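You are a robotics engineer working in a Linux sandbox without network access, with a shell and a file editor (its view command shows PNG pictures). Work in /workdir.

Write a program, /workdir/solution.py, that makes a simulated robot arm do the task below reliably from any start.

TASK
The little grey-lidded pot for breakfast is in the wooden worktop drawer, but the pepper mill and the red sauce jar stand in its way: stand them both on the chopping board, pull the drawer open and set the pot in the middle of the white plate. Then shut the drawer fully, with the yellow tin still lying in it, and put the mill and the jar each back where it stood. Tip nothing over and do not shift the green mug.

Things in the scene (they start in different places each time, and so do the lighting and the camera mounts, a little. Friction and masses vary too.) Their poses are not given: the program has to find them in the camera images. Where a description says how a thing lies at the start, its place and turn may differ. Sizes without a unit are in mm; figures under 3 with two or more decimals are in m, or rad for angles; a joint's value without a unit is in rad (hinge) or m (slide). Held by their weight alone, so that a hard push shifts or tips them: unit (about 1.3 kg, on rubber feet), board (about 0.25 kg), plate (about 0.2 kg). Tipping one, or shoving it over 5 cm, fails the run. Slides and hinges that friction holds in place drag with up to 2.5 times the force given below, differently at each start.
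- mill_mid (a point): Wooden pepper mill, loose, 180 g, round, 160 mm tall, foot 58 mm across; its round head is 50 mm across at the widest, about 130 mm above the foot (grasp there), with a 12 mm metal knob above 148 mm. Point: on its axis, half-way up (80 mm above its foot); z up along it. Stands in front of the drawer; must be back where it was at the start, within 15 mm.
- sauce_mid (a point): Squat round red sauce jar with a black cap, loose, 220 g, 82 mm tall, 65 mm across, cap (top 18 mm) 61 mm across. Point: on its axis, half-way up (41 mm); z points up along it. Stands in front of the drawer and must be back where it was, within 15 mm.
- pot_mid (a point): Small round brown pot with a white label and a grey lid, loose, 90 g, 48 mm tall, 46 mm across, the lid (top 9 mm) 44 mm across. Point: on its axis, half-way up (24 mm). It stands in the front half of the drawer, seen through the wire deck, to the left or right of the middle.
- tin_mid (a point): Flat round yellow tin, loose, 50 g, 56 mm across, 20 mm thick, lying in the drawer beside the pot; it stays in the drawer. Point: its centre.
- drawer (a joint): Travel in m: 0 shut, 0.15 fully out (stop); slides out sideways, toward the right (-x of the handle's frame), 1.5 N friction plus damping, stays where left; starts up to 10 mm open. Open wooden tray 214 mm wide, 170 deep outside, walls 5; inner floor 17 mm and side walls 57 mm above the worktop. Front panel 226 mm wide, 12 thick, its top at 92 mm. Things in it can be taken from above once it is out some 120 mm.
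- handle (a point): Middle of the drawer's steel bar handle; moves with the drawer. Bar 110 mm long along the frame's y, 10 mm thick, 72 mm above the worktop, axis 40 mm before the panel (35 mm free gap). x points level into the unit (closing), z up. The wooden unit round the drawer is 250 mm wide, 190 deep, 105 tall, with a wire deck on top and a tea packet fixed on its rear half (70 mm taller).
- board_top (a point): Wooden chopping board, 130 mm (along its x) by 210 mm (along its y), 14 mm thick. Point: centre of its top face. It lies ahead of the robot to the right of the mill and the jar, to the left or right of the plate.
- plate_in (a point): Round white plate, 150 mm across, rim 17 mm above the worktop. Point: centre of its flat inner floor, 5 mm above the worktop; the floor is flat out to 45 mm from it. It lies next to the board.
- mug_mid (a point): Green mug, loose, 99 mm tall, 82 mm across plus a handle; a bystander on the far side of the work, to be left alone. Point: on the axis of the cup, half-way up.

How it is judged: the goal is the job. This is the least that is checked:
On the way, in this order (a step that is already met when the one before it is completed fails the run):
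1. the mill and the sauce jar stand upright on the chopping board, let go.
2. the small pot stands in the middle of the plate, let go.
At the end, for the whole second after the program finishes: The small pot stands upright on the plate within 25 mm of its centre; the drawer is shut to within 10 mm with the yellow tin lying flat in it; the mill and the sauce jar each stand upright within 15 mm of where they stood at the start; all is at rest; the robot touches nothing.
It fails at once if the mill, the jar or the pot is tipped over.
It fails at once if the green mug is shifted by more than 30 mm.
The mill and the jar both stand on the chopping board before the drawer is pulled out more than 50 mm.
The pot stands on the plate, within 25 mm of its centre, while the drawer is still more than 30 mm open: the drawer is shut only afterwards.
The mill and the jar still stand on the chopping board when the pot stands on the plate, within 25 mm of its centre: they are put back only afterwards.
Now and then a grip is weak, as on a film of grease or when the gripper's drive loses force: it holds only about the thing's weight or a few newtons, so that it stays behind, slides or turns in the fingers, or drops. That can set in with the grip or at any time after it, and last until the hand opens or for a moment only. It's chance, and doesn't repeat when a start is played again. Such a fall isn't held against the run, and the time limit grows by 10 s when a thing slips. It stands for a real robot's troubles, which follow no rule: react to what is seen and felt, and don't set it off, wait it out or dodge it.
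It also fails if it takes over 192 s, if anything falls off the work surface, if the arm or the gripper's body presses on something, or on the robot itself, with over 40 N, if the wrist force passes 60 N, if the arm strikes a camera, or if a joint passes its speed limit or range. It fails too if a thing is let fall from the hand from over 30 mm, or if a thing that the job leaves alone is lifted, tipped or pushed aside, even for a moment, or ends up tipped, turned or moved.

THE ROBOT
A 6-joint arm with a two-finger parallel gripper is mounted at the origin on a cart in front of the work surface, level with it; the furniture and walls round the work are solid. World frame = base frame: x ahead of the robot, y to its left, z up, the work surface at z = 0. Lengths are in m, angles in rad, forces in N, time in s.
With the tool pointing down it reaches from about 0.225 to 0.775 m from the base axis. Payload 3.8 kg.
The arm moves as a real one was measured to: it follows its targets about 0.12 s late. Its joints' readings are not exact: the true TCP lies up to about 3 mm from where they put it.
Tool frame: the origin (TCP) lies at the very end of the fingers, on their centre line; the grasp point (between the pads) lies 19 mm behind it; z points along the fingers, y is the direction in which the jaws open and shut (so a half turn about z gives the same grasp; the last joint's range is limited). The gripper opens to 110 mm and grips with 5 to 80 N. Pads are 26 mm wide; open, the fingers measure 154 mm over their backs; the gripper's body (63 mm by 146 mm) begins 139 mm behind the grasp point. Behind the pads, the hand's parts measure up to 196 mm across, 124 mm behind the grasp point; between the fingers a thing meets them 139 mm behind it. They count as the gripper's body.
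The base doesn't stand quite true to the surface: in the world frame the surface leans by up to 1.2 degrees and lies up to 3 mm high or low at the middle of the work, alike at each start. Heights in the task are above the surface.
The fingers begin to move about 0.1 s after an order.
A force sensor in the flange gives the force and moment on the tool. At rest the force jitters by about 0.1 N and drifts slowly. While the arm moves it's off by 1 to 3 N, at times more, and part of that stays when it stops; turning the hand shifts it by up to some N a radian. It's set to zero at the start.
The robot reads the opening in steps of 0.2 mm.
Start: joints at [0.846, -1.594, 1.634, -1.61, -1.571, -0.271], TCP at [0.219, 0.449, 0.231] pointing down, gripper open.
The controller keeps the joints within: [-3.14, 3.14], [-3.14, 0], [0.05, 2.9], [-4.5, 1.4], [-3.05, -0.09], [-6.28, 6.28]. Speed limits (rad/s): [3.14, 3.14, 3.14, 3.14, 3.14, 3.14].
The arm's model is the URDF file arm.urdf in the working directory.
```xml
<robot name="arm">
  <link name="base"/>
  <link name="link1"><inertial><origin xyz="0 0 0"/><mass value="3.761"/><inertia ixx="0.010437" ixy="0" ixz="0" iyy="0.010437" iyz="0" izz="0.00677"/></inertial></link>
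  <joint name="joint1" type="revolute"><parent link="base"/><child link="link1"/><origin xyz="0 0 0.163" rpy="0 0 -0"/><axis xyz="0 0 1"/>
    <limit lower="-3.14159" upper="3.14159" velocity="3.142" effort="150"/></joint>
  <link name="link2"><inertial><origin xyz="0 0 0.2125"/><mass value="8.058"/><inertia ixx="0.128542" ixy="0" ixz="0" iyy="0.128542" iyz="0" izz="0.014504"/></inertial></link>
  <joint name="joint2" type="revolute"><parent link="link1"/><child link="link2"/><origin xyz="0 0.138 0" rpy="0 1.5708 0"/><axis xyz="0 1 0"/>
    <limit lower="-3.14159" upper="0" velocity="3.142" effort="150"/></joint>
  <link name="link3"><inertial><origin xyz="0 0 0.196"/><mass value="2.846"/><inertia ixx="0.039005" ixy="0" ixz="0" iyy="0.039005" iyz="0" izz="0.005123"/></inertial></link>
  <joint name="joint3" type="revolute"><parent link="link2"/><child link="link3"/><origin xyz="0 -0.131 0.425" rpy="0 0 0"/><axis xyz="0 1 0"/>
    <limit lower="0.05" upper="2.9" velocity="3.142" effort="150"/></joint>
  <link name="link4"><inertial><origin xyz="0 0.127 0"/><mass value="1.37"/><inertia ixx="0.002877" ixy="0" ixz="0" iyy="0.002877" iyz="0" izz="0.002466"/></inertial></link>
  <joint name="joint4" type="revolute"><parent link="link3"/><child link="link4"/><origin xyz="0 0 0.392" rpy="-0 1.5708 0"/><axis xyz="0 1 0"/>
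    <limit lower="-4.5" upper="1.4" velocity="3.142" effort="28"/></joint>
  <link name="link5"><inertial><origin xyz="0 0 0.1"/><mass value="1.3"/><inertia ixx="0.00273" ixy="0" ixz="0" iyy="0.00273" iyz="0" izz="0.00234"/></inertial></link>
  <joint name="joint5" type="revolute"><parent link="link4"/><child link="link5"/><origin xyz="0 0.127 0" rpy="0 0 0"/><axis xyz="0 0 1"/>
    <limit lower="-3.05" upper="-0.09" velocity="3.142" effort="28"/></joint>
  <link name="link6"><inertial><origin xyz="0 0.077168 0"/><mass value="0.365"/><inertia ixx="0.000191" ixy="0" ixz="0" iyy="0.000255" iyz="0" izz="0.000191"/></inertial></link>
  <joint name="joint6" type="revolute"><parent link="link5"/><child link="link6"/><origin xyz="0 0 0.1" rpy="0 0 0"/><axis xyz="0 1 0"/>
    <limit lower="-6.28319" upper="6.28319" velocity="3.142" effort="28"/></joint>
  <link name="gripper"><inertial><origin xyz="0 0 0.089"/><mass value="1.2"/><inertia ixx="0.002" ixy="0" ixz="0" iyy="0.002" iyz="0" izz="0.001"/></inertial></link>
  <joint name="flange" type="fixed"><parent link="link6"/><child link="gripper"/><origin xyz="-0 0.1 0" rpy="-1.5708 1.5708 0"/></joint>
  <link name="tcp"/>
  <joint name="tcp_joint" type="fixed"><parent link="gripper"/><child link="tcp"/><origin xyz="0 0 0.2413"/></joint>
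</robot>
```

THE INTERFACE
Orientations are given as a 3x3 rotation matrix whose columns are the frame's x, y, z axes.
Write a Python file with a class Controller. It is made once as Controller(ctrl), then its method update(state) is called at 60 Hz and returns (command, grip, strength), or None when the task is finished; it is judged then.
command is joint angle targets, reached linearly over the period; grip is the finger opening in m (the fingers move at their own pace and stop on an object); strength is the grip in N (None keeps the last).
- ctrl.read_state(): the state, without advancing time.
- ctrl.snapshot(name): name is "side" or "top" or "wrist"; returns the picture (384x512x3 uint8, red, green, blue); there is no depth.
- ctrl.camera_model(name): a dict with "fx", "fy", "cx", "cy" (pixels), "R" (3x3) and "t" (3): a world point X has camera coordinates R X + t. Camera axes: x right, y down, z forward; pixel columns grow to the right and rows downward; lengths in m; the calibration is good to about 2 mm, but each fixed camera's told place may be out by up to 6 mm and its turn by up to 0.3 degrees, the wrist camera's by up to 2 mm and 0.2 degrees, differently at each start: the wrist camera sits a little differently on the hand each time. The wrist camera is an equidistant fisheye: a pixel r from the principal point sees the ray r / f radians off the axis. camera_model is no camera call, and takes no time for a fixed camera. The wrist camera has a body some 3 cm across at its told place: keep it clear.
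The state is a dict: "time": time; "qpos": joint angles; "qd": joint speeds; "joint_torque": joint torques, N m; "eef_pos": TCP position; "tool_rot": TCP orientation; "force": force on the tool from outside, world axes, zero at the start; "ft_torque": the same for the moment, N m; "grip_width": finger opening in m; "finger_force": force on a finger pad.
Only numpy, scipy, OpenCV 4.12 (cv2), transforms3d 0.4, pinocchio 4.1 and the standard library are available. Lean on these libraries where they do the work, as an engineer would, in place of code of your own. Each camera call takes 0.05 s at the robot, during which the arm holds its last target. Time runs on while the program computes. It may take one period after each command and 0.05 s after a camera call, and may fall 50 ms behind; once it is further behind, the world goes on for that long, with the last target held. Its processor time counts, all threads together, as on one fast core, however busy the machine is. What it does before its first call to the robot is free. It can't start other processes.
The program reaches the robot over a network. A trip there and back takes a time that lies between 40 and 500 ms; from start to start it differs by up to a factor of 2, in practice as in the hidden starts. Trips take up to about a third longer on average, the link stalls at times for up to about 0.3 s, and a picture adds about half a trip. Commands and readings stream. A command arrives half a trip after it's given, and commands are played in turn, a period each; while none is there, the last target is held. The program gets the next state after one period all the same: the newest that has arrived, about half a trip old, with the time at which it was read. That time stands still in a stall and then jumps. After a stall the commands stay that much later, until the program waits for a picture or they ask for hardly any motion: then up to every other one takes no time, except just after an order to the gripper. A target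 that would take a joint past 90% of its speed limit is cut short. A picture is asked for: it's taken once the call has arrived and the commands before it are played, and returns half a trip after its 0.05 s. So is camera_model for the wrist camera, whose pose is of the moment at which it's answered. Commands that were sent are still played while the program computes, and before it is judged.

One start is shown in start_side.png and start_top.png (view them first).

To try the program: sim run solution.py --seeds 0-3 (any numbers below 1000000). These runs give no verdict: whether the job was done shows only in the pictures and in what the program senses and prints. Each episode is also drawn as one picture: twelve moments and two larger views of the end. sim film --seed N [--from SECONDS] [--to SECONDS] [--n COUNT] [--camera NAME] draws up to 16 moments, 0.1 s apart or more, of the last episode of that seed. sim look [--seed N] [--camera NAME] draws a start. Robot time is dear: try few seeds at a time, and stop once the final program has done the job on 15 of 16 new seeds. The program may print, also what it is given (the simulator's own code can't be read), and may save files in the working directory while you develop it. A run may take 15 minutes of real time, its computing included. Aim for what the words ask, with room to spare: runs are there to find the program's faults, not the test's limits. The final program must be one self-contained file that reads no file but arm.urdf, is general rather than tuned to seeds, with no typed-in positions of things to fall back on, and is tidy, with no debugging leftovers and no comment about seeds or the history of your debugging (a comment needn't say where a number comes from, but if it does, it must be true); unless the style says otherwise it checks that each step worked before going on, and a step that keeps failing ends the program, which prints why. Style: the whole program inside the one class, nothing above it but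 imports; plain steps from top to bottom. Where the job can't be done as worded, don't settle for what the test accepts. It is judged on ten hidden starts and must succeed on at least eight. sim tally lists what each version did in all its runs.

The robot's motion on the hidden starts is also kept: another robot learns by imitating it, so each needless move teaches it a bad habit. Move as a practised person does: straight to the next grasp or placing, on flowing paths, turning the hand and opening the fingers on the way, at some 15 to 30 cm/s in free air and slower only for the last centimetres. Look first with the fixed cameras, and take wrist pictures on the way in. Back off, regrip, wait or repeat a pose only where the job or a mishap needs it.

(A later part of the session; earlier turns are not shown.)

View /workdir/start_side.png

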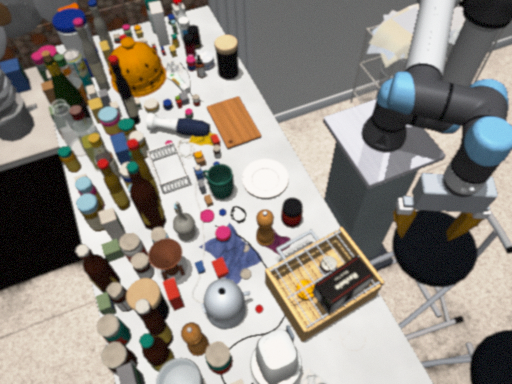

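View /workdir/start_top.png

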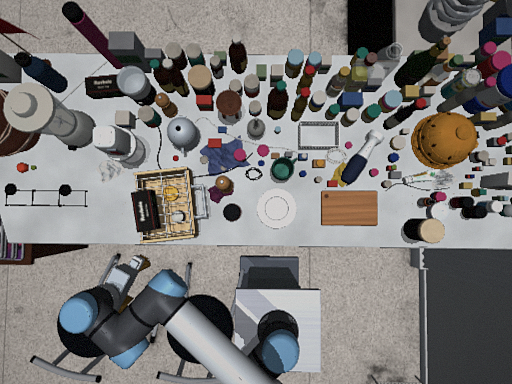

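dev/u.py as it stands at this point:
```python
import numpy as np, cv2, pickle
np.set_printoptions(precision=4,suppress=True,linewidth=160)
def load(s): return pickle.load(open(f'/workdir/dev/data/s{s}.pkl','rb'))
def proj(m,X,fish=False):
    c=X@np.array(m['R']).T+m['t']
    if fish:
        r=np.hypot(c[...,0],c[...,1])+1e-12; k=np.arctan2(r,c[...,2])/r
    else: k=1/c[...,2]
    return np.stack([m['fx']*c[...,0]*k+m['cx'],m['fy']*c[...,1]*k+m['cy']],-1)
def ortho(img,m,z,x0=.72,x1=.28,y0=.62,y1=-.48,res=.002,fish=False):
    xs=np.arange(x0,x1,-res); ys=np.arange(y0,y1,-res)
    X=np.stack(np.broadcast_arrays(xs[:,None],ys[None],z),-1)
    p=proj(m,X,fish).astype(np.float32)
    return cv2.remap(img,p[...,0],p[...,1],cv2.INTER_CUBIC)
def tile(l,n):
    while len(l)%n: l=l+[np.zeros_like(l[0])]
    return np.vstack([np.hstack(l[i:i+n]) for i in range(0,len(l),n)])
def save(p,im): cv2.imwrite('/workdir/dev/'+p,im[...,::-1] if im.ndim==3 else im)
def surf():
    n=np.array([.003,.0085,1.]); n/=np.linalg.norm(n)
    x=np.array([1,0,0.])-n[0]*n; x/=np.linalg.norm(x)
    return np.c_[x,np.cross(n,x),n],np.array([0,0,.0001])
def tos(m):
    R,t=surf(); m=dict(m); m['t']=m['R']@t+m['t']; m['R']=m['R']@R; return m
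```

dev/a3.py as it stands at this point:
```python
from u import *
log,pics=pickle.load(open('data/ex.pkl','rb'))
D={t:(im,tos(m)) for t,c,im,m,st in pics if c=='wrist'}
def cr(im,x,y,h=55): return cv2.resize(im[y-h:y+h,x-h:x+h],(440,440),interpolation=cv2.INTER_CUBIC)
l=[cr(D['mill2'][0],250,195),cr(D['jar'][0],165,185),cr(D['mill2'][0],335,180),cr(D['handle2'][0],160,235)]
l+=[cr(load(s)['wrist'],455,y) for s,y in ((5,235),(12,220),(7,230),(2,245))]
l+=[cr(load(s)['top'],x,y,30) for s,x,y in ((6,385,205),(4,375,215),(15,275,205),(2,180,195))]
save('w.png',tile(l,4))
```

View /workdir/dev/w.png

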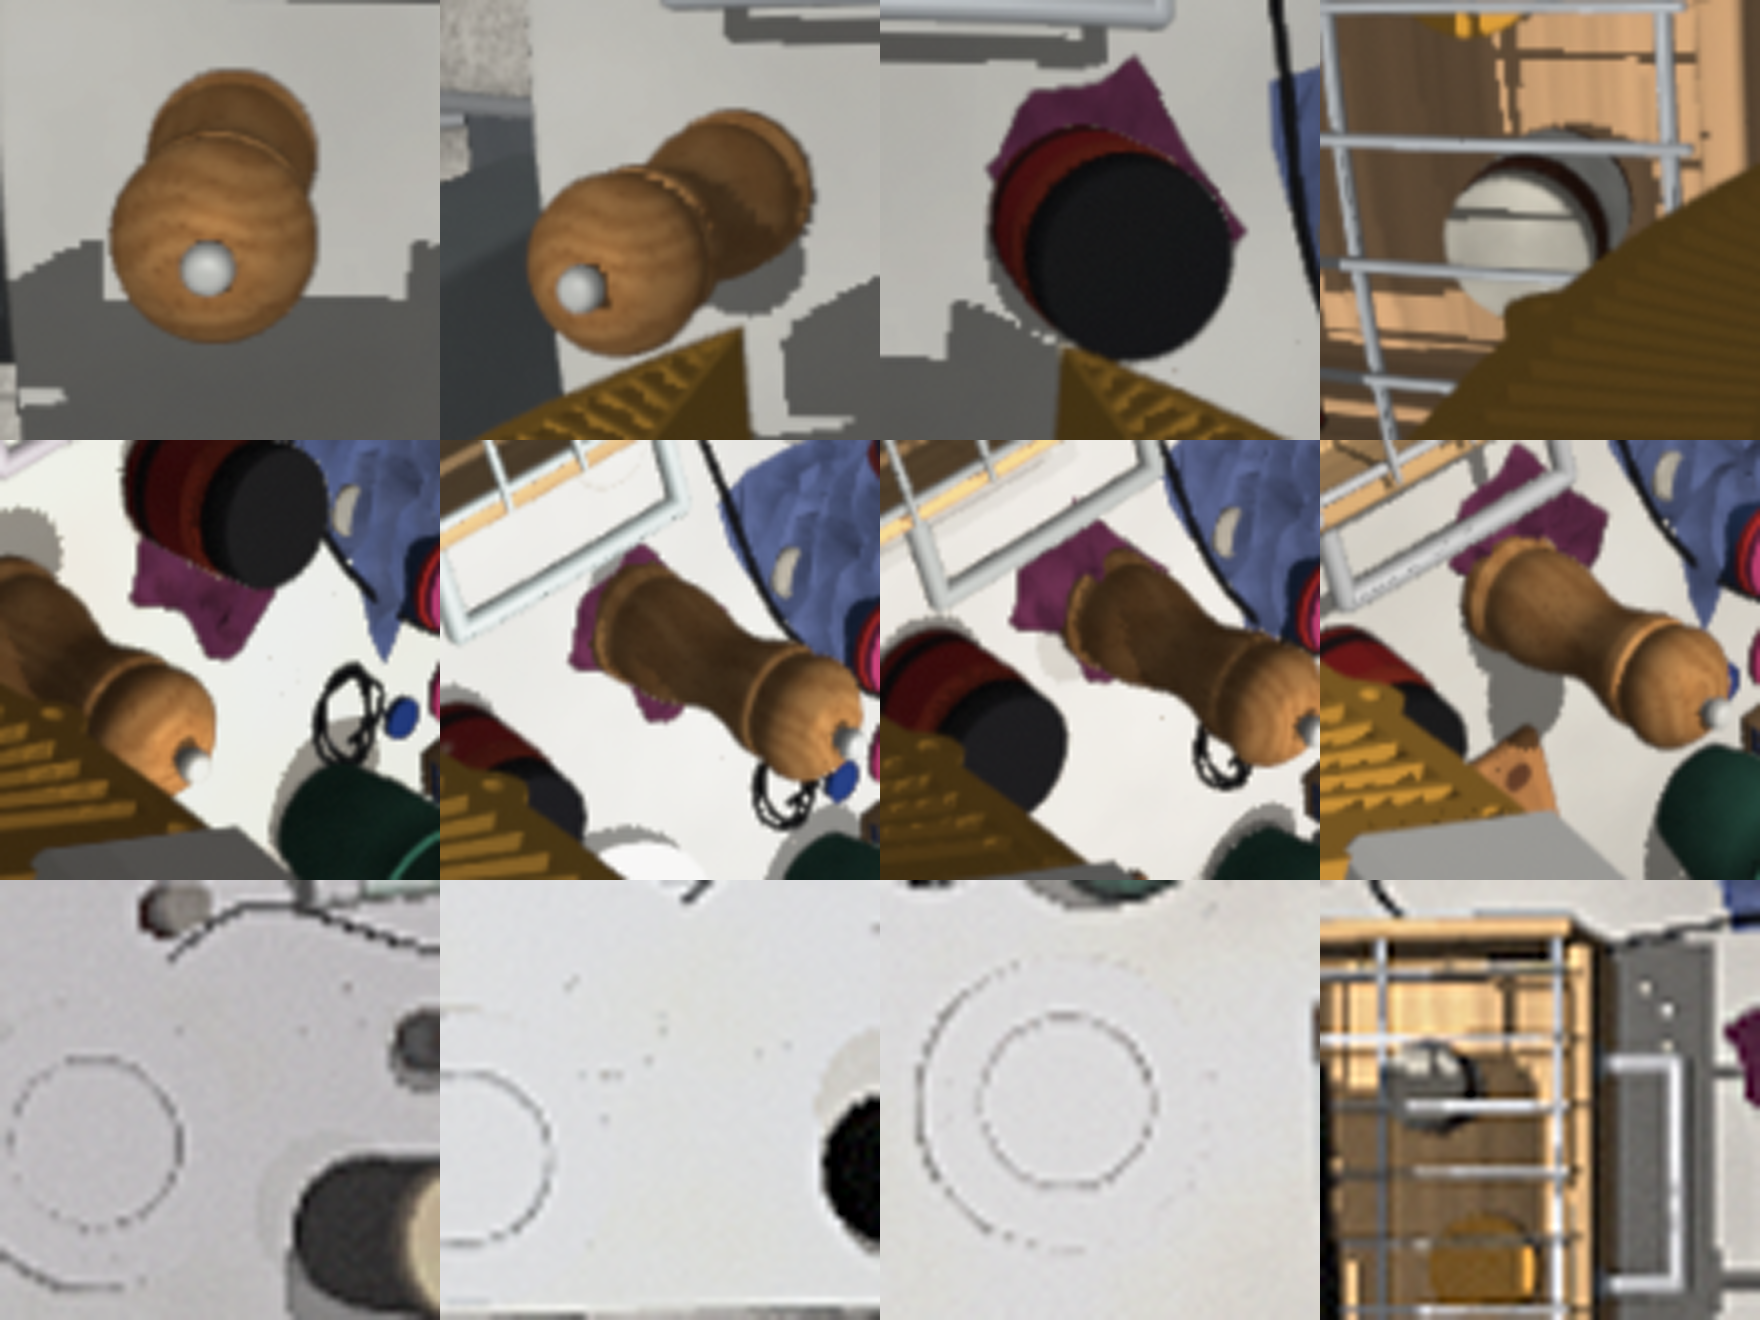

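```bash
cd /workdir/dev; cat > vis.py <<'E'
from types import SimpleNamespace
import numpy as np, cv2

class V:
    def make_view(self, picture, R, t, lens, fisheye):
        img = picture.astype(np.float32)
        dark, white = np.percentile(img[::4, ::4].reshape(-1, 3), [1, 85], axis=0)
        img = (img - np.float32(dark.min())) / np.float32(white - dark.min())
        gx, gy = (cv2.Sobel(img, cv2.CV_32F, *d, scale=0.125) for d in ((1, 0), (0, 1)))
        total = np.ones((1, 3), np.float32)
        xx, yy, xy = (cv2.GaussianBlur(cv2.transform(a, total), (3, 3), 0.6) for a in (gx * gx, gy * gy, gx * gy))
        size = np.sqrt(xx + yy) + 1e-6
        gain = 1 / (size * (0.5 * size + cv2.GaussianBlur(size, (0, 0), 2.5) + 0.02))
        r, g, b = cv2.split(img)
        high, low = np.maximum(np.maximum(r, g), b), np.minimum(np.minimum(r, g), b)
        ramp = lambda x, lo, hi: np.clip((x - lo) / (hi - lo), 0, 1)
        colours = dict(
            wood=ramp((r - b) / (r + 0.08), 0.15, 0.3) * ramp((g - b) / (r + 0.08), 0.04, 0.12),
            black=ramp(high, 0.32, 0.18) * ramp(high - low, 0.12, 0.06),
            grey=ramp((high - low) / (high + 0.08), 0.3, 0.15) * ramp(high, 0.15, 0.3),
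            green=ramp((g - r) / (g + 0.05), 0.1, 0.25) * ramp((g - b) / (g + 0.05), -0.03, 0.05))
        return SimpleNamespace(R=R, t=t, lens=lens, fisheye=fisheye, colours=colours, img=picture,
                               edges=cv2.merge([(xx - yy) * gain, 2 * xy * gain]))

    @staticmethod
    def project(view, points, poses):
        """Pixels (pose, point) of a thing's points for each of its poses (x, y, z, yaw)."""
        c, s = np.cos(poses[:, 3:]), np.sin(poses[:, 3:])
        R = view.R
        rows = [np.hstack([c * r[0] + s * r[1], c * r[1] - s * r[0], np.full_like(c, r[2]), poses[:, :3] @ r[:, None] + t]) for r, t in zip(R, view.t)]
        P = np.float32(np.c_[points, np.ones(len(points))].T)
        x, y, z = (np.float32(row) @ P for row in rows)
        if view.fisheye:
            off = np.sqrt(x * x + y * y) + 1e-9
            k = np.arctan2(off, z) / off
        else:
            k = 1 / z
        L = view.lens
        return x * k * float(L['fx']) + float(L['cx']), y * k * float(L['fy']) + float(L['cy'])

    def colour_score(self, view, shape, poses):
        total = 0
        for colour, points in shape.patches:
            u, v = self.project(view, points, poses)
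            total = total + cv2.remap(view.colours[colour], u, v, cv2.INTER_LINEAR).mean(1)
        return total / len(shape.patches)

    def edge_score(self, view, shape, poses):
        u, v = self.project(view, shape.edges[:, :3], poses)
        du, dv = self.project(view, shape.edges[:, :3] + 0.002 * shape.edges[:, 3:], poses)
        du, dv = du - u, dv - v
        seen = cv2.remap(view.edges, u, v, cv2.INTER_LINEAR)
        return ((seen[..., 0] * (dv * dv - du * du) - seen[..., 1] * 2 * du * dv) / (du * du + dv * dv + 1e-9)).mean(1)

    @staticmethod
    def grid(pose, xs, ys, turns=(0,)):
        return pose + np.stack(np.meshgrid(xs, ys, [0], turns), -1).reshape(-1, 4)

    def fit(self, view, shape, guess, reach, turn=0.0):
        step = 0.002 if view.fisheye else 0.004
        n, m = int(np.ceil(reach / step)), int(np.ceil(turn / (8 * step)))
        pose = np.array(guess, float)
        for _ in range(4):
            moves = np.arange(-n, n + 1) * step
            poses = self.grid(pose, moves, moves, np.arange(-m, m + 1) * 8 * step)
            e, c = self.edge_score(view, shape, poses), self.colour_score(view, shape, poses)
            i = np.argmax(e + c)
            pose, step, n, m = poses[i], step / 2, 2, min(m, 2)
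        return pose, e[i], c[i]

    def search(self, view, shape, poses, turn=0.0):
        best = poses[np.argmax(np.concatenate([self.colour_score(view, shape, p) for p in np.array_split(poses, 1 + len(poses) // 8000)]))]
        return self.fit(view, shape, best, 0.016, turn)

    def make_shapes(self):
        def ring(r, z, n=32):
            a = np.arange(n) * 2 * np.pi / n
            return np.c_[r * np.cos(a), r * np.sin(a), np.full(n, z), -np.sin(a), np.cos(a), np.zeros(n)]
        def line(a, b, z, n):
            along = np.subtract(b, a) / np.linalg.norm(np.subtract(b, a))
            return np.c_[np.linspace(a, b, n), np.full(n, z), np.tile(np.r_[along, 0], (n, 1))]
        def box(x, y, z, n):
            return [line((s * x, -.9 * y), (s * x, .9 * y), z, n) for s in (-1, 1)] + [line((-.9 * x, s * y), (.9 * x, s * y), z, n) for s in (-1, 1)]
        def shape(edges, *patches):
            return SimpleNamespace(edges=np.vstack(edges), patches=[(c, np.vstack(p)[:, :3]) for c, p in patches])
        S = {}
        S['mill'] = shape([ring(.025, .130), ring(.006, .154, 16)], ('wood', [ring(.013, .148, 10), ring(.02, .140, 10)]), ('grey', [ring(.001, .155, 4)]))
        S['jar'] = shape([ring(.0305, .082)], ('black', [ring(.025, .082, 12), ring(.01, .082, 4)]))
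        S['pot'] = shape([ring(.022, .048)], ('grey', [ring(.017, .048, 12), ring(.007, .048, 4)]))
        S['mug'] = shape([ring(.041, .099)], ('green', [ring(.035, .099, 12), ring(.015, .099, 4)]))
        S['plate'] = shape([ring(.045, .005, 40), ring(.075, .017, 40)], ('grey', [ring(.03, .005, 6), ring(.06, .012, 10)]))
        S['board'] = shape(box(.065, .105, .014, 12), ('wood', box(.055, .095, .014, 4) + box(.025, .05, .014, 2)), ('grey', box(.075, .115, 0, 4)))
        wires = [line((.02, k * .0333), (.08, k * .0333), .104, 5) for k in range(-3, 4)]
        rods = [line((x, -.083), (x, .083), .1, 6) for x in (.01, .095)]
        rods = [line((x, -.083), (x, .083), .1, 12) for x in (.01, .095)]
        walls = [line((.005, y), (.185, y), .1, 12) for y in (-.125, .125)]
        S['unit'] = shape(wires + rods + walls,
                          ('wood', [line((.005, y), (.185, y), .1, 8) for y in (-.12, .12)] + [line((-.003, -.1), (-.003, .1), .092, 8)]),
                          ('black', [line((x, -.06), (x, .04), .175, 6) for x in (.128, .163)]))
        S['handle'] = shape([line((x, -.045), (x, .045), .072, 12) for x in (-.005, .005)]
                            + [line((.01, y), (.03, y), .072, 3) for y in (-.056, -.047, .047, .056)]
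                            + [line((x, -.105), (x, .105), .092, 12) for x in (.04, .052)],
                            ('wood', [line((.046, -.1), (.046, .1), .092, 10)]))
        return S
E
cat > t1.py <<'E'
from u import *
from vis import V
import time
v=V(); S=v.make_shapes()
def view(im,m,f): m=tos(m); return v.make_view(im,m['R'],m['t'],m,f)
def draw(im,w,name,pose,k=1,c=(255,0,0)):
    u_,v_=v.project(w,S[name].edges[:,:3],pose[None])
    for a,b in zip(u_[0],v_[0]): cv2.circle(im,(int((a+.5)*k),int((b+.5)*k)),1,c,-1)
def ahead(p,x,y=0): return p+[x*np.cos(p[3])-y*np.sin(p[3]),x*np.sin(p[3])+y*np.cos(p[3]),0,0]
if __name__=='__main__':
  l=[];l2=[];out={}
  for s in range(20):
    d=load(s); t0=time.process_time(); w=view(d['top'],d['top_m'],False); t1=time.process_time()
    def area(step,turns=(0,)):
        g=v.grid(np.zeros(4),np.arange(.25,.78,step),np.arange(-.78,.78,step),turns); return g[np.hypot(g[:,0],g[:,1])<.775]
    R={}
    R['unit']=v.search(w,S['unit'],area(.008,np.pi/2+np.arange(-.3,.31,.15)),.13)
    R['board']=v.search(w,S['board'],area(.012,np.arange(-.6,.61,.2)),.13)
    R['mug']=v.search(w,S['mug'],area(.012))
    front=v.grid(ahead(R['unit'][0],-.16)*[1,1,1,0],np.arange(-.15,.15,.003),np.arange(-.11,.11,.003))
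    for n in('mill','jar'): R[n]=v.search(w,S[n],front)
    g=area(.004); g=g[v.colour_score(w,S['plate'],g[:,:])>.9] if len(g)<32000 else np.vstack([p[v.colour_score(w,S['plate'],p)>.9] for p in np.array_split(g,4)])
    e=v.edge_score(w,S['plate'],g); b=g[np.argmax(e)]; second=e[np.linalg.norm(g-b,axis=1)>.02].max()
    R['plate']=v.fit(w,S['plate'],b,.004)
    R['pot']=v.search(w,S['pot'],v.grid(ahead(R['unit'][0],.05)*[1,1,0,0]+[0,0,.017,0],np.arange(-.08,.08,.004),np.arange(-.04,.04,.004)))
    t2=time.process_time()
    print(s,f'{t1-t0:.3f} {t2-t1:.2f}',' '.join(f'{n}:{e:.2f}/{c:.2f}' for n,(p,e,c) in R.items()),f'{second:.2f}',R['unit'][0])
    im=cv2.resize(d['top'],None,fx=2,fy=2,interpolation=cv2.INTER_CUBIC)
    for n in R: draw(im,w,n,R[n][0],2)
    l.append(im[270:520,220:840])
    ww=view(d['wrist'],d['wrist_m'],True); t3=time.process_time()
    U=v.fit(ww,S['unit'],R['unit'][0],.014,.03); t4=time.process_time()
    H=v.fit(ww,S['handle'],ahead(U[0],-.05),.014)
    dd=H[0]-U[0]; c,n=np.cos(U[0][3]),np.sin(U[0][3]); pp=R['pot'][0]-R['unit'][0]
    print('     wrist',U[0]-R['unit'][0],f'{U[1]:.2f} {U[2]:.2f} {t4-t3:.3f} handle {1e3*(dd[0]*c+dd[1]*n):.1f} {1e3*(dd[1]*c-dd[0]*n):.1f} {H[1]:.2f}  pot {1e3*(pp[0]*c+pp[1]*n):.1f} {1e3*(pp[1]*c-pp[0]*n):.1f}')
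    im=cv2.resize(d['wrist'],None,fx=2,fy=2,interpolation=cv2.INTER_CUBIC); draw(im,ww,'unit',U[0],2); draw(im,ww,'handle',H[0],2,(0,0,255)); l2.append(im[:540,560:])
    out[s]=R
  save('t.png',tile(l,3)); save('w.png',tile(l2[:12],4))
E
OMP_NUM_THREADS=1 OPENBLAS_NUM_THREADS=1 python3 t1.py
```

View /workdir/dev/t.png

View /workdir/dev/w.png

```text
0 0.044 0.34 unit:0.42/0.88 board:0.90/0.98 mug:0.78/0.99 mill:0.63/1.00 jar:0.53/0.99 plate:0.56/1.00 pot:0.52/1.00 0.23 [0.457  0.3365 0.     1.5588]
     wrist [-0.0035  0.0067  0.      0.    ] 0.69 0.91 0.011 handle -48.0 2.8 0.49  pot 65.5 43.7
1 0.025 0.34 unit:0.38/0.88 board:0.94/1.00 mug:0.76/0.98 mill:0.51/0.99 jar:0.85/0.98 plate:0.62/1.00 pot:0.38/1.00 0.30 [0.462  0.375  0.     1.6928]
     wrist [0.0063 0.0043 0.     0.014 ] 0.64 0.83 0.015 handle -46.7 2.1 0.54  pot 54.3 -53.8
2 0.022 0.31 unit:0.46/0.90 board:0.82/1.00 mug:0.75/0.99 mill:0.48/1.00 jar:0.83/1.00 plate:0.60/1.00 pot:0.31/1.00 0.26 [0.4455 0.3325 0.     1.5428]
     wrist [0.0008 0.0038 0.     0.022 ] 0.63 0.91 0.014 handle -47.5 2.0 0.50  pot 80.3 -52.9
3 0.021 0.25 unit:0.35/0.88 board:0.94/1.00 mug:0.83/0.97 mill:0.64/1.00 jar:0.70/1.00 plate:0.57/1.00 pot:0.41/1.00 0.24 [0.461  0.3445 0.     1.6408]
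     wrist [0.0035 0.0138 0.     0.008 ] 0.63 0.74 0.014 handle -45.5 9.9 0.39  pot 62.3 48.3
4 0.020 0.29 unit:0.42/0.90 board:0.93/1.00 mug:0.76/0.99 mill:0.66/1.00 jar:0.73/0.97 plate:0.48/1.00 pot:0.49/1.00 0.25 [0.451  0.317  0.     1.5428]
     wrist [0.0072 0.0087 0.     0.02  ] 0.64 0.87 0.015 handle -47.5 0.0 0.59  pot 56.4 -48.0
5 0.025 0.27 unit:0.37/0.86 board:0.94/1.00 mug:0.73/0.99 mill:0.57/1.00 jar:0.77/1.00 plate:0.50/1.00 pot:0.48/1.00 0.29 [0.454  0.389  0.     1.5908]
     wrist [0.0027 0.011  0.     0.01  ] 0.64 0.70 0.009 handle -43.9 1.8 0.45  pot 60.6 -46.3
6 0.021 0.34 unit:0.43/0.65 board:0.94/1.00 mug:0.64/0.70 mill:0.51/1.00 jar:0.90/0.42 plate:0.42/1.00 pot:0.42/0.99 0.25 [0.458  0.2865 0.     1.5948]
     wrist [0.005  0.0102 0.     0.01  ] 0.59 0.86 0.015 handle -48.0 -0.1 0.49  pot 63.5 42.6
7 0.018 0.26 unit:0.41/0.89 board:0.95/1.00 mug:0.79/0.99 mill:0.51/1.00 jar:0.94/0.99 plate:0.59/1.00 pot:0.44/1.00 0.28 [0.465  0.3425 0.     1.5908]
     wrist [0.002  0.0102 0.     0.008 ] 0.64 0.93 0.014 handle -47.4 2.4 0.52  pot 61.8 46.8
8 0.022 0.20 unit:0.33/0.86 board:0.93/1.00 mug:0.89/0.96 mill:0.62/1.00 jar:0.65/1.00 plate:0.54/1.00 pot:0.39/1.00 0.27 [0.4615 0.335  0.     1.6728]
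     wrist [0.0037 0.0098 0.     0.004 ] 0.67 0.91 0.008 handle -49.9 0.7 0.49  pot 64.8 44.0
9 0.017 0.21 unit:0.32/0.76 board:0.84/0.98 mug:0.82/0.97 mill:0.56/0.98 jar:0.93/1.00 plate:0.59/1.00 pot:0.27/1.00 0.25 [0.4445 0.2755 0.     1.6608]
     wrist [-0.0075  0.0058  0.      0.008 ] 0.33 0.85 0.011 handle -47.6 -11.0 0.38  pot 67.4 18.5
10 0.016 0.22 unit:0.49/0.67 board:0.98/1.00 mug:0.69/0.90 mill:0.59/1.00 jar:0.77/0.59 plate:0.66/1.00 pot:0.43/1.00 0.27 [0.4675 0.291  0.     1.5748]
     wrist [-0.0012  0.0073  0.      0.006 ] 0.63 0.89 0.010 handle -46.7 2.2 0.50  pot 54.1 -37.8
11 0.014 0.22 unit:0.45/0.91 board:0.79/1.00 mug:0.73/0.94 mill:0.59/1.00 jar:0.90/0.99 plate:0.62/1.00 pot:0.40/1.00 0.31 [0.449  0.26   0.     1.5428]
     wrist [0.0123 0.0073 0.     0.008 ] 0.45 0.78 0.013 handle -37.2 0.0 0.25  pot 57.1 45.3
12 0.021 0.21 unit:0.42/0.91 board:0.93/1.00 mug:0.76/0.98 mill:0.56/0.99 jar:0.94/0.99 plate:0.58/1.00 pot:0.40/0.99 0.26 [0.4495 0.358  0.     1.5668]
     wrist [0.0022 0.0048 0.     0.02  ] 0.65 0.87 0.012 handle -46.5 1.2 0.53  pot 61.7 45.3
13 0.020 0.26 unit:0.46/0.87 board:0.91/1.00 mug:0.75/0.88 mill:0.65/1.00 jar:0.80/0.97 plate:0.68/1.00 pot:0.31/1.00 0.28 [0.471  0.2795 0.     1.5828]
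     wrist [0.0017 0.004  0.     0.016 ] 0.56 0.77 0.014 handle -33.7 1.3 0.26  pot 72.1 37.6
14 0.019 0.23 unit:0.34/0.91 board:0.94/1.00 mug:0.72/0.96 mill:0.49/1.00 jar:0.87/0.98 plate:0.58/1.00 pot:0.35/1.00 0.26 [0.473  0.3335 0.     1.6968]
     wrist [ 0.0023  0.0017  0.     -0.014 ] 0.63 0.91 0.008 handle -47.0 2.2 0.58  pot 66.5 -44.9
15 0.016 0.23 unit:0.49/0.70 board:0.91/1.00 mug:0.70/0.74 mill:0.56/0.99 jar:0.51/0.54 plate:0.47/1.00 pot:0.47/1.00 0.33 [0.458  0.3445 0.     1.5468]
     wrist [0.0043 0.006  0.     0.016 ] 0.69 0.90 0.015 handle -46.8 1.0 0.56  pot 67.7 35.3
16 0.024 0.23 unit:0.40/0.91 board:0.90/1.00 mug:0.77/0.96 mill:0.56/0.98 jar:0.92/0.99 plate:0.53/1.00 pot:0.45/0.99 0.27 [0.4705 0.308  0.     1.6068]
     wrist [0.0048 0.0113 0.     0.    ] 0.66 0.79 0.012 handle -47.3 -0.1 0.55  pot 65.5 54.0
17 0.021 0.24 unit:0.42/0.77 board:0.95/1.00 mug:0.61/0.76 mill:0.53/1.00 jar:0.88/0.75 plate:0.65/1.00 pot:0.40/0.99 0.30 [0.449  0.3365 0.     1.5908]
     wrist [0.0107 0.007  0.     0.026 ] 0.59 0.88 0.009 handle -47.5 0.4 0.48  pot 83.0 -44.9
18 0.020 0.21 unit:0.43/0.90 board:0.93/1.00 mug:0.83/0.99 mill:0.51/0.99 jar:0.79/0.99 plate:0.58/1.00 pot:0.37/0.99 0.23 [0.4565 0.3465 0.     1.5588]
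     wrist [0.0008 0.0027 0.     0.008 ] 0.66 0.91 0.012 handle -50.0 2.7 0.57  pot 66.8 45.2
19 0.022 0.27 unit:0.50/0.60 board:0.91/1.00 mug:0.75/0.96 mill:0.45/0.99 jar:0.85/0.35 plate:0.59/1.00 pot:0.41/1.00 0.27 [0.456  0.332  0.     1.5508]
     wrist [-0.0008  0.0022  0.      0.016 ] 0.63 0.87 0.009 handle -47.0 2.3 0.55  pot 70.8 48.8
```

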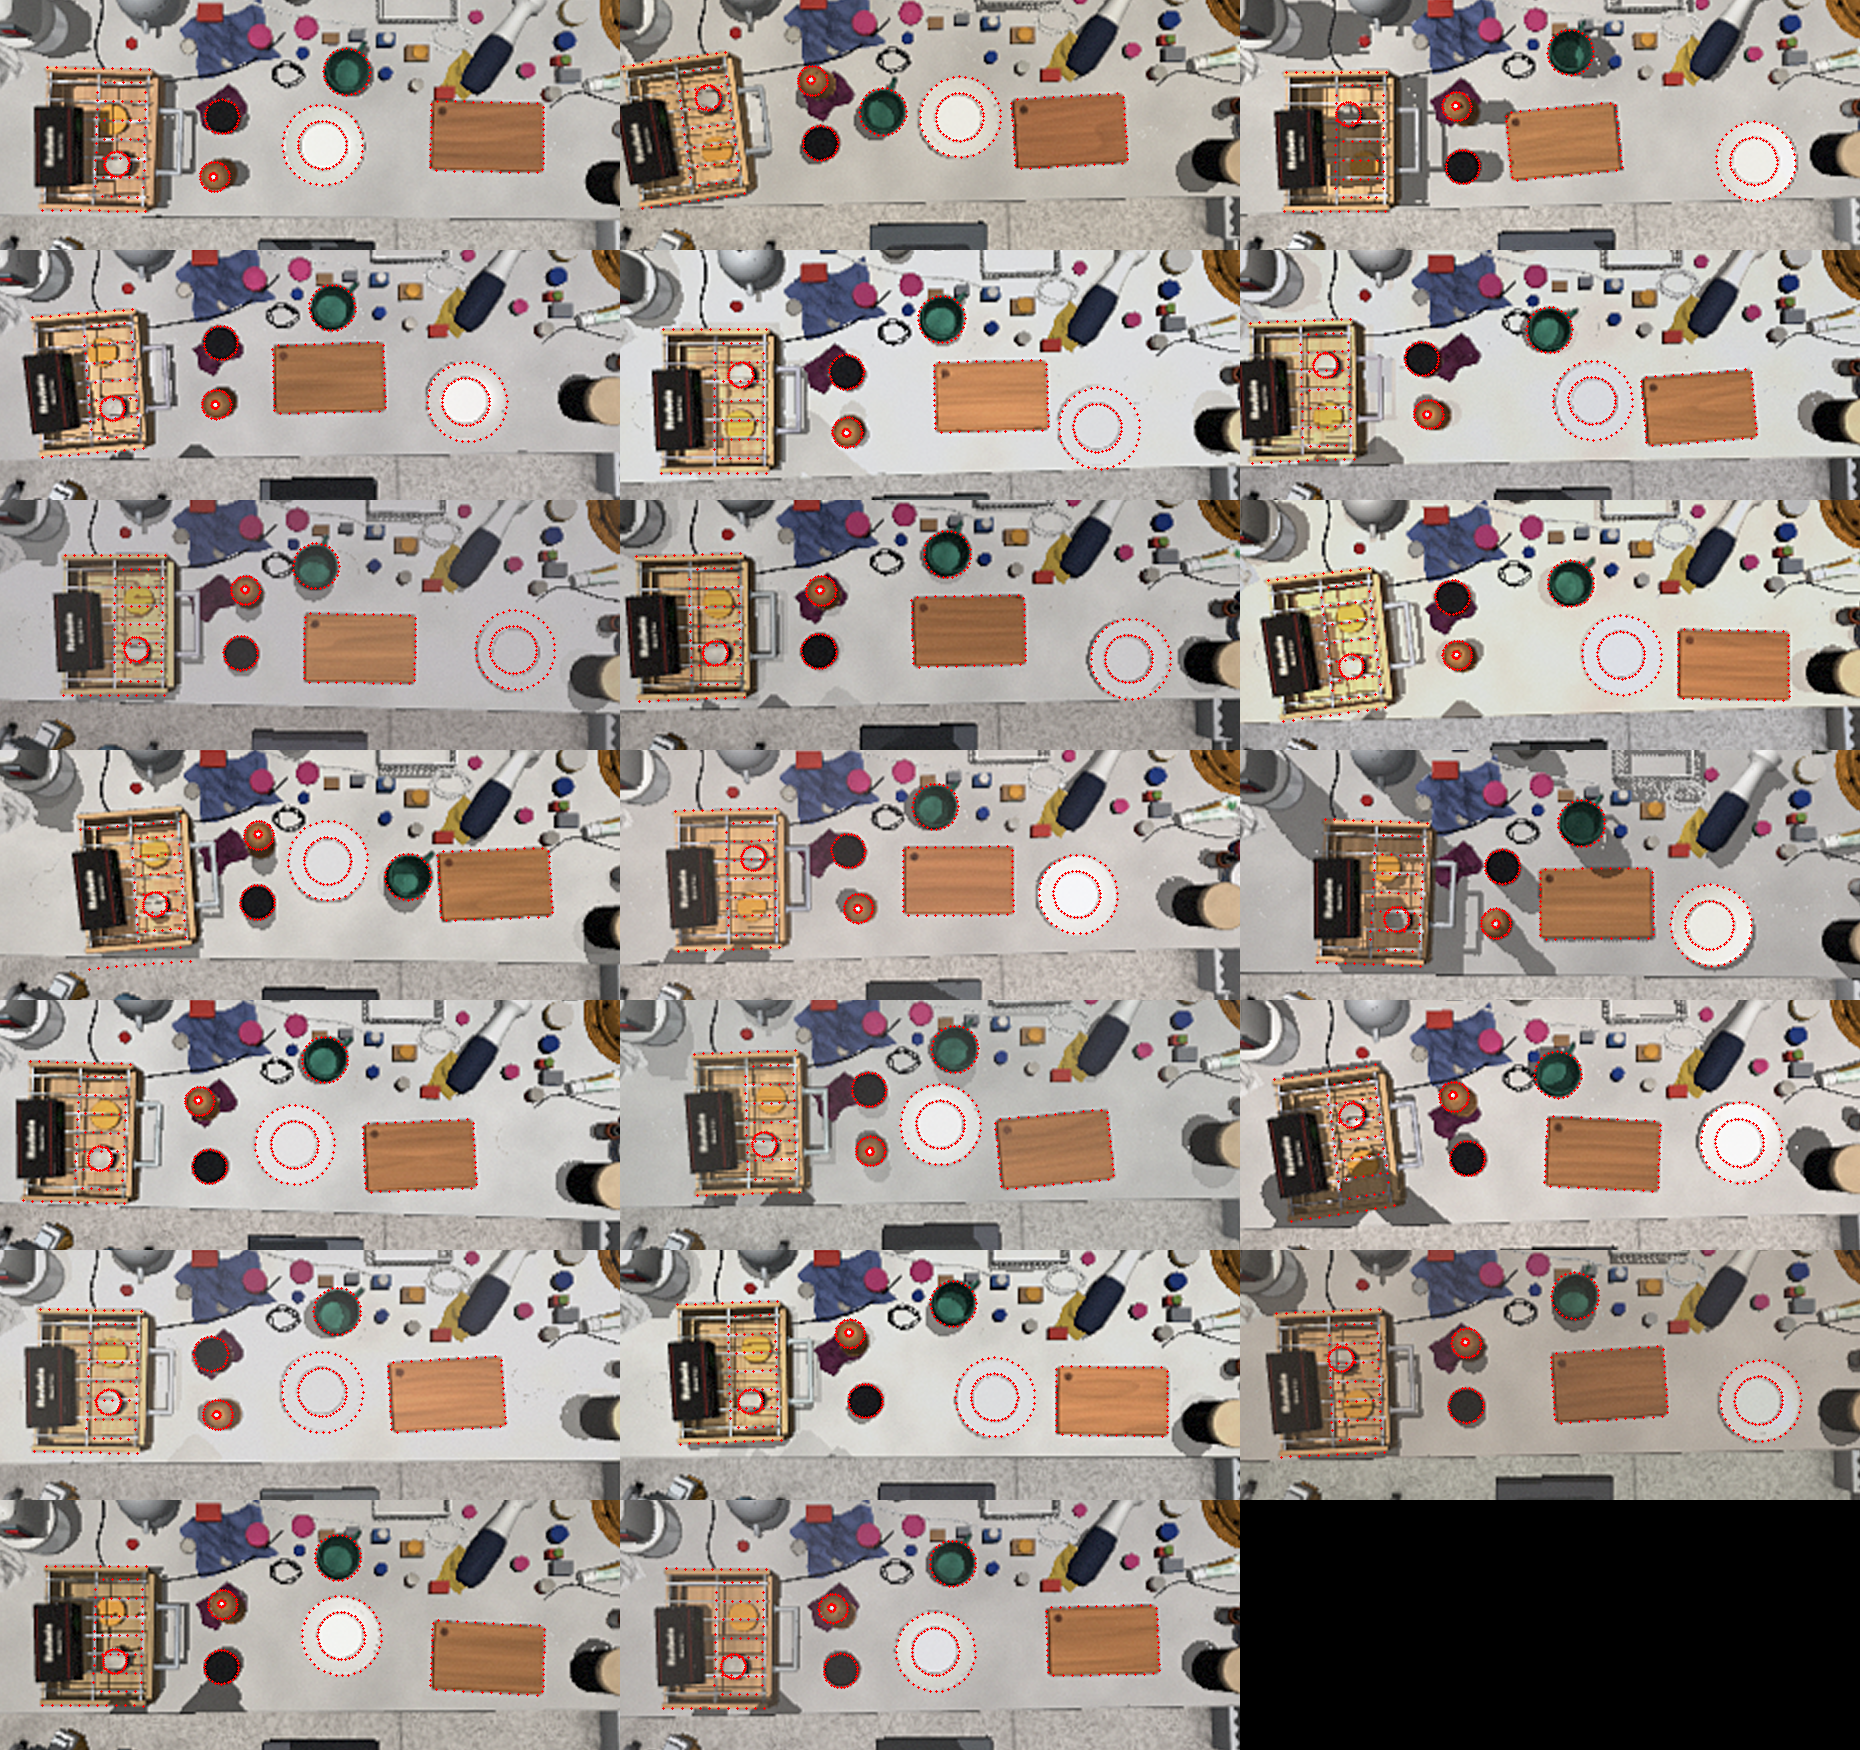

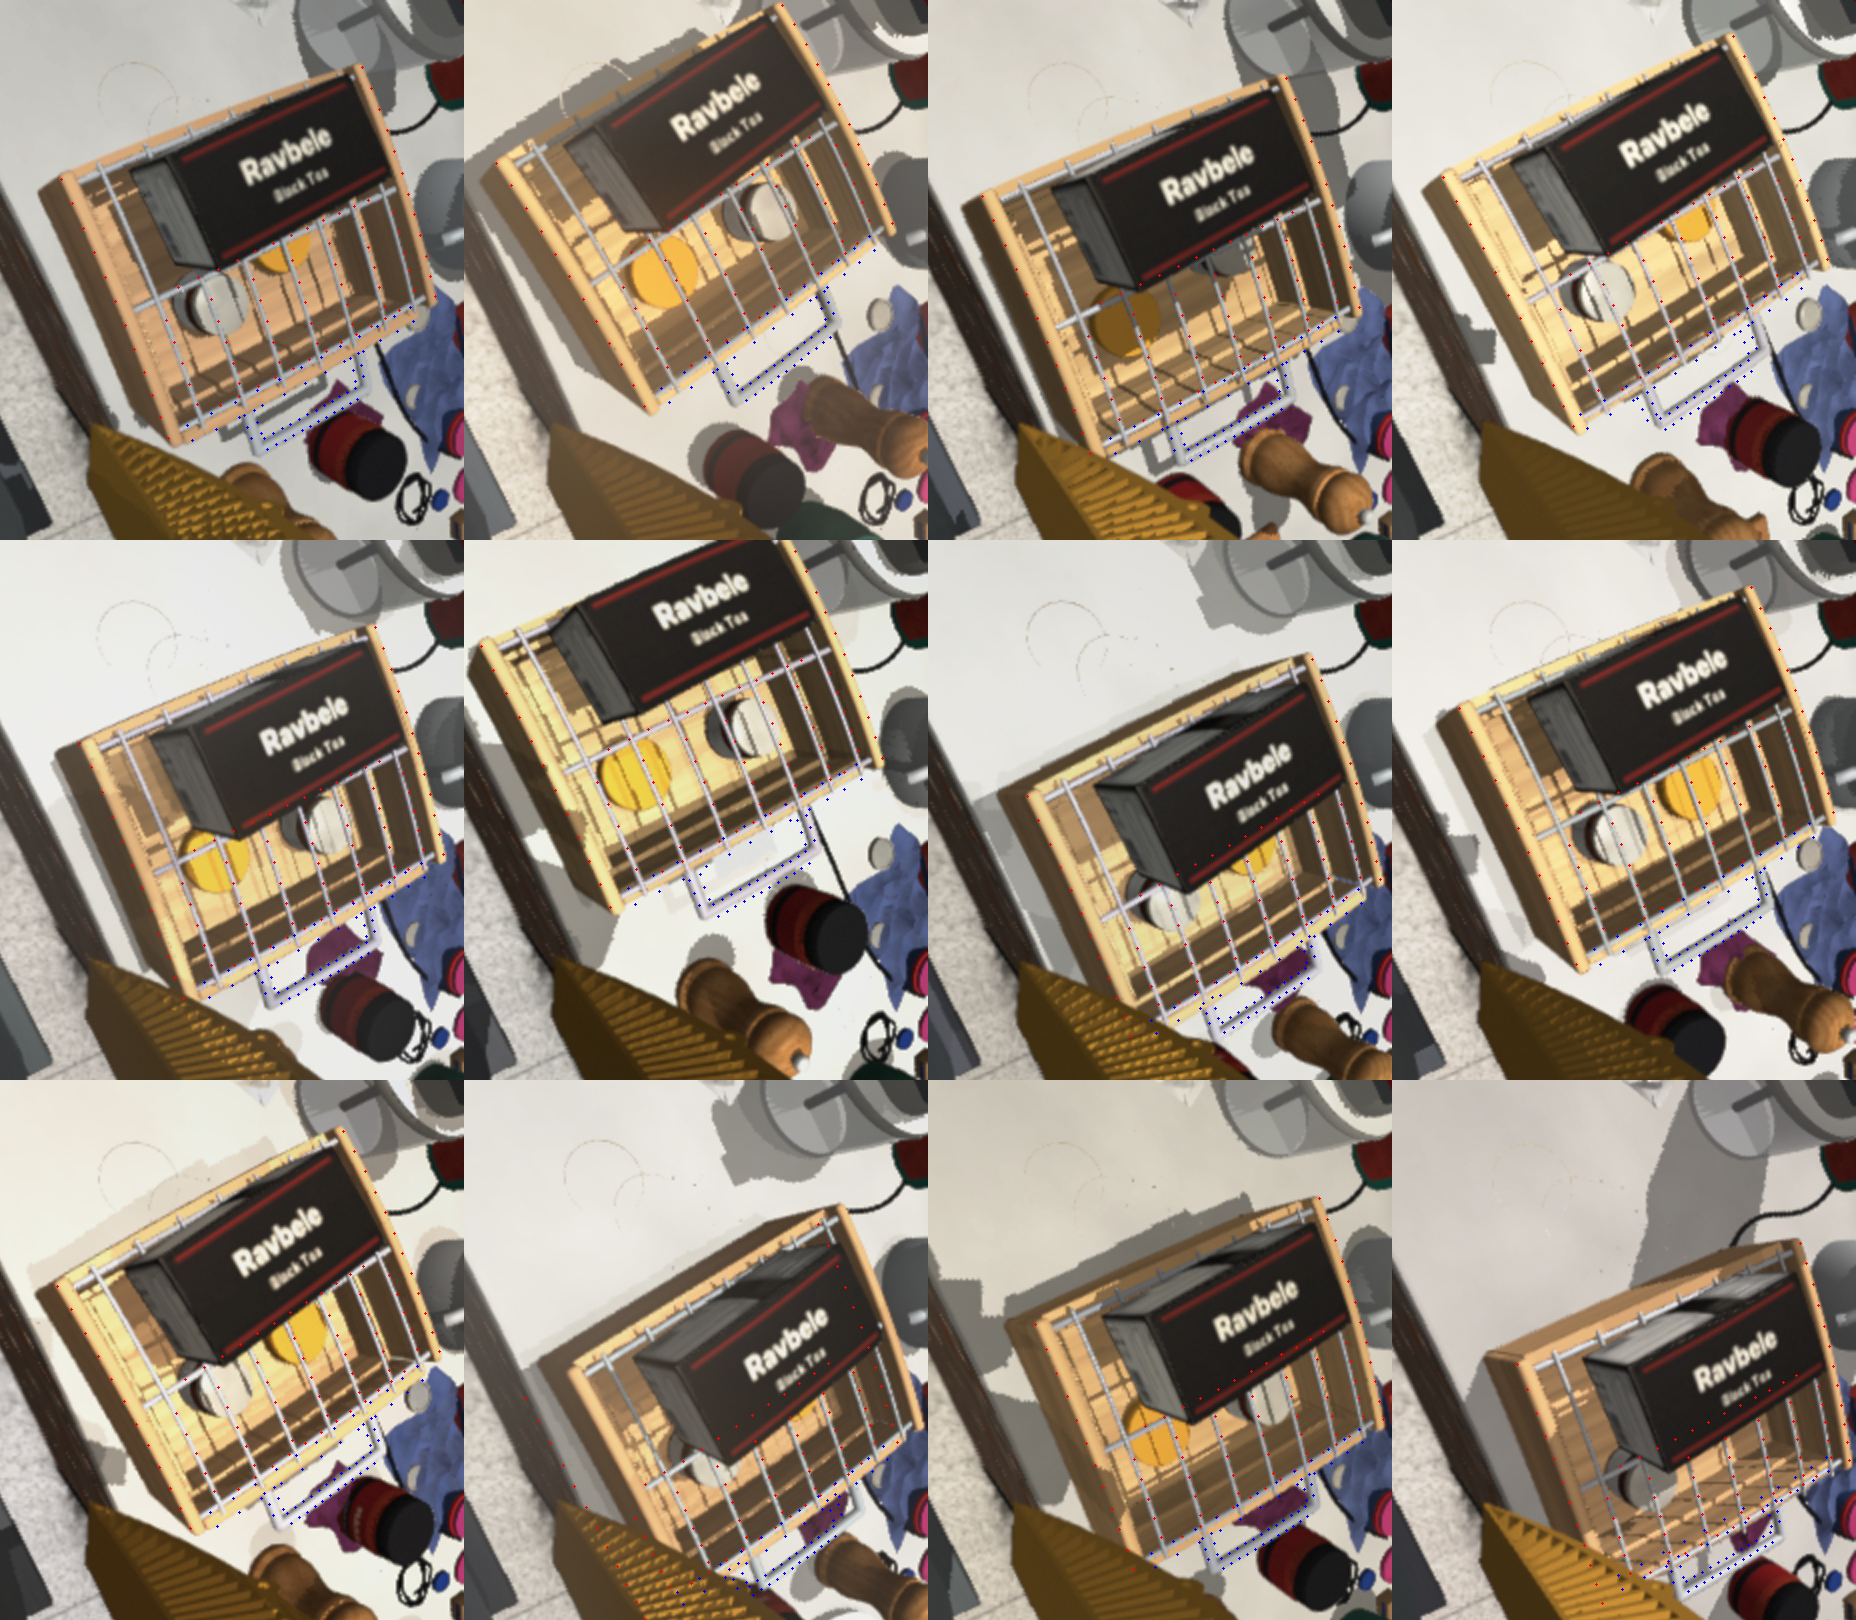

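```bash
cd /workdir/dev; cat > a4.py <<'E'
from t1 import *
log,pics=pickle.load(open('data/ex.pkl','rb'))
U=np.array([.4535,.343,0,1.559])
for tag,c,im,m,st in pics:
    if c!='wrist': continue
    w=view(im,m,True); o=tag.ljust(12)
    for n,g,t in (('mill',[.396,.217,0,0],0),('jar',[.5,.217,0,0],0),('unit',U,.03),('handle',ahead(U,-.048),.0),('pot',[.412,.405,.017,0],0)):
        p,e,c_=v.fit(w,S[n],g,.012,t); o+=f' | {n} {p[0]*1e3:.1f} {p[1]*1e3:.1f} {np.degrees(p[3]):.1f} {e:.2f} {c_:.2f}'
    print(o)
# finger profile: rays on to the plane of the finger's face
tag,c,im,m,st=[p for p in pics if p[0]=='plate'][0]
R=m['R']@st['tool_rot']; t=m['R']@st['eef_pos']+m['t']
zs=np.arange(.01,-.16,-.00025); ys=np.arange(.07,-.07,-.00025)
l=[]
for tag in('plate','handle2','mill'):
  im=[p for p in pics if p[0]==tag][0][2]
  X=np.stack(np.broadcast_arrays(-.013,ys[None],zs[:,None]),-1)
  p=proj(dict(m,R=R,t=t),X,True).astype(np.float32); o=cv2.remap(im,p[...,0],p[...,1],cv2.INTER_CUBIC)
  for k in range(0,680,40): cv2.line(o,(0,k),(560,k),(255,0,0)); cv2.putText(o,str(k//4-10),(0,k),0,.4,(255,255,0))
  for k in range(0,560,40): cv2.line(o,(k,0),(k,680),(255,0,0)); cv2.putText(o,str(70-k//4),(k,12),0,.4,(255,255,0))
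  l.append(o)
save('w.png',tile(l,3))
E
python3 a4.py
```

View /workdir/dev/w.png

```text
start        | mill 394.0 225.0 0.0 0.11 0.77 | jar 499.2 225.2 0.0 0.63 1.00 | unit 453.5 343.2 89.3 0.69 0.91 | handle 450.2 295.3 89.3 0.49 1.00 | pot 409.2 407.5 0.0 0.50 1.00
mill_moving  | mill 393.0 218.0 0.0 0.73 1.00 | jar 498.5 218.5 0.0 0.71 1.00 | unit 451.0 335.3 89.0 0.55 0.40 | handle 446.2 290.0 89.3 0.54 1.00 | pot 407.0 401.5 0.0 0.70 1.00
mill         | mill 391.8 219.8 0.0 0.74 1.00 | jar 497.7 219.8 0.0 0.71 1.00 | unit 451.2 337.5 89.2 0.56 0.38 | handle 445.7 291.3 89.3 0.56 1.00 | pot 406.5 403.0 0.0 0.70 1.00
mill2        | mill 392.0 219.2 0.0 0.69 1.00 | jar 497.8 220.2 0.0 0.72 1.00 | unit 451.2 339.0 89.2 0.47 0.35 | handle 451.7 290.3 89.3 0.56 1.00 | pot 406.5 402.8 0.0 0.70 1.00
jar          | mill 390.8 217.5 0.0 0.67 0.99 | jar 500.0 217.5 0.0 0.78 1.00 | unit 451.8 335.0 90.1 0.54 0.35 | handle 450.9 288.8 89.3 0.57 1.00 | pot 407.7 401.0 0.0 0.61 1.00
handle       | mill 391.8 218.8 0.0 0.13 0.50 | jar 500.2 218.8 0.0 0.82 1.00 | unit 450.8 337.5 89.4 0.50 0.88 | handle 453.4 289.3 89.3 0.46 1.00 | pot 407.5 402.0 0.0 0.61 1.00
handle2      | mill 394.3 229.0 0.0 0.08 0.85 | jar 500.5 218.5 0.0 0.82 1.00 | unit 450.8 336.8 89.6 0.43 0.79 | handle 442.9 289.0 89.3 0.42 1.00 | pot 413.2 400.5 0.0 0.41 0.98
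unit         | mill 395.0 220.5 0.0 0.11 0.50 | jar 501.8 220.2 0.0 0.22 0.19 | unit 453.0 339.0 89.4 0.63 0.92 | handle 457.2 290.3 89.3 0.29 1.00 | pot 409.0 401.8 0.0 0.57 1.00
plate        | mill 390.0 220.0 0.0 0.75 1.00 | jar 496.8 216.8 0.0 0.64 1.00 | unit 449.5 335.5 89.1 0.11 0.23 | handle 443.9 289.8 89.3 0.67 1.00 | pot 396.5 389.5 0.0 0.01 0.00
```

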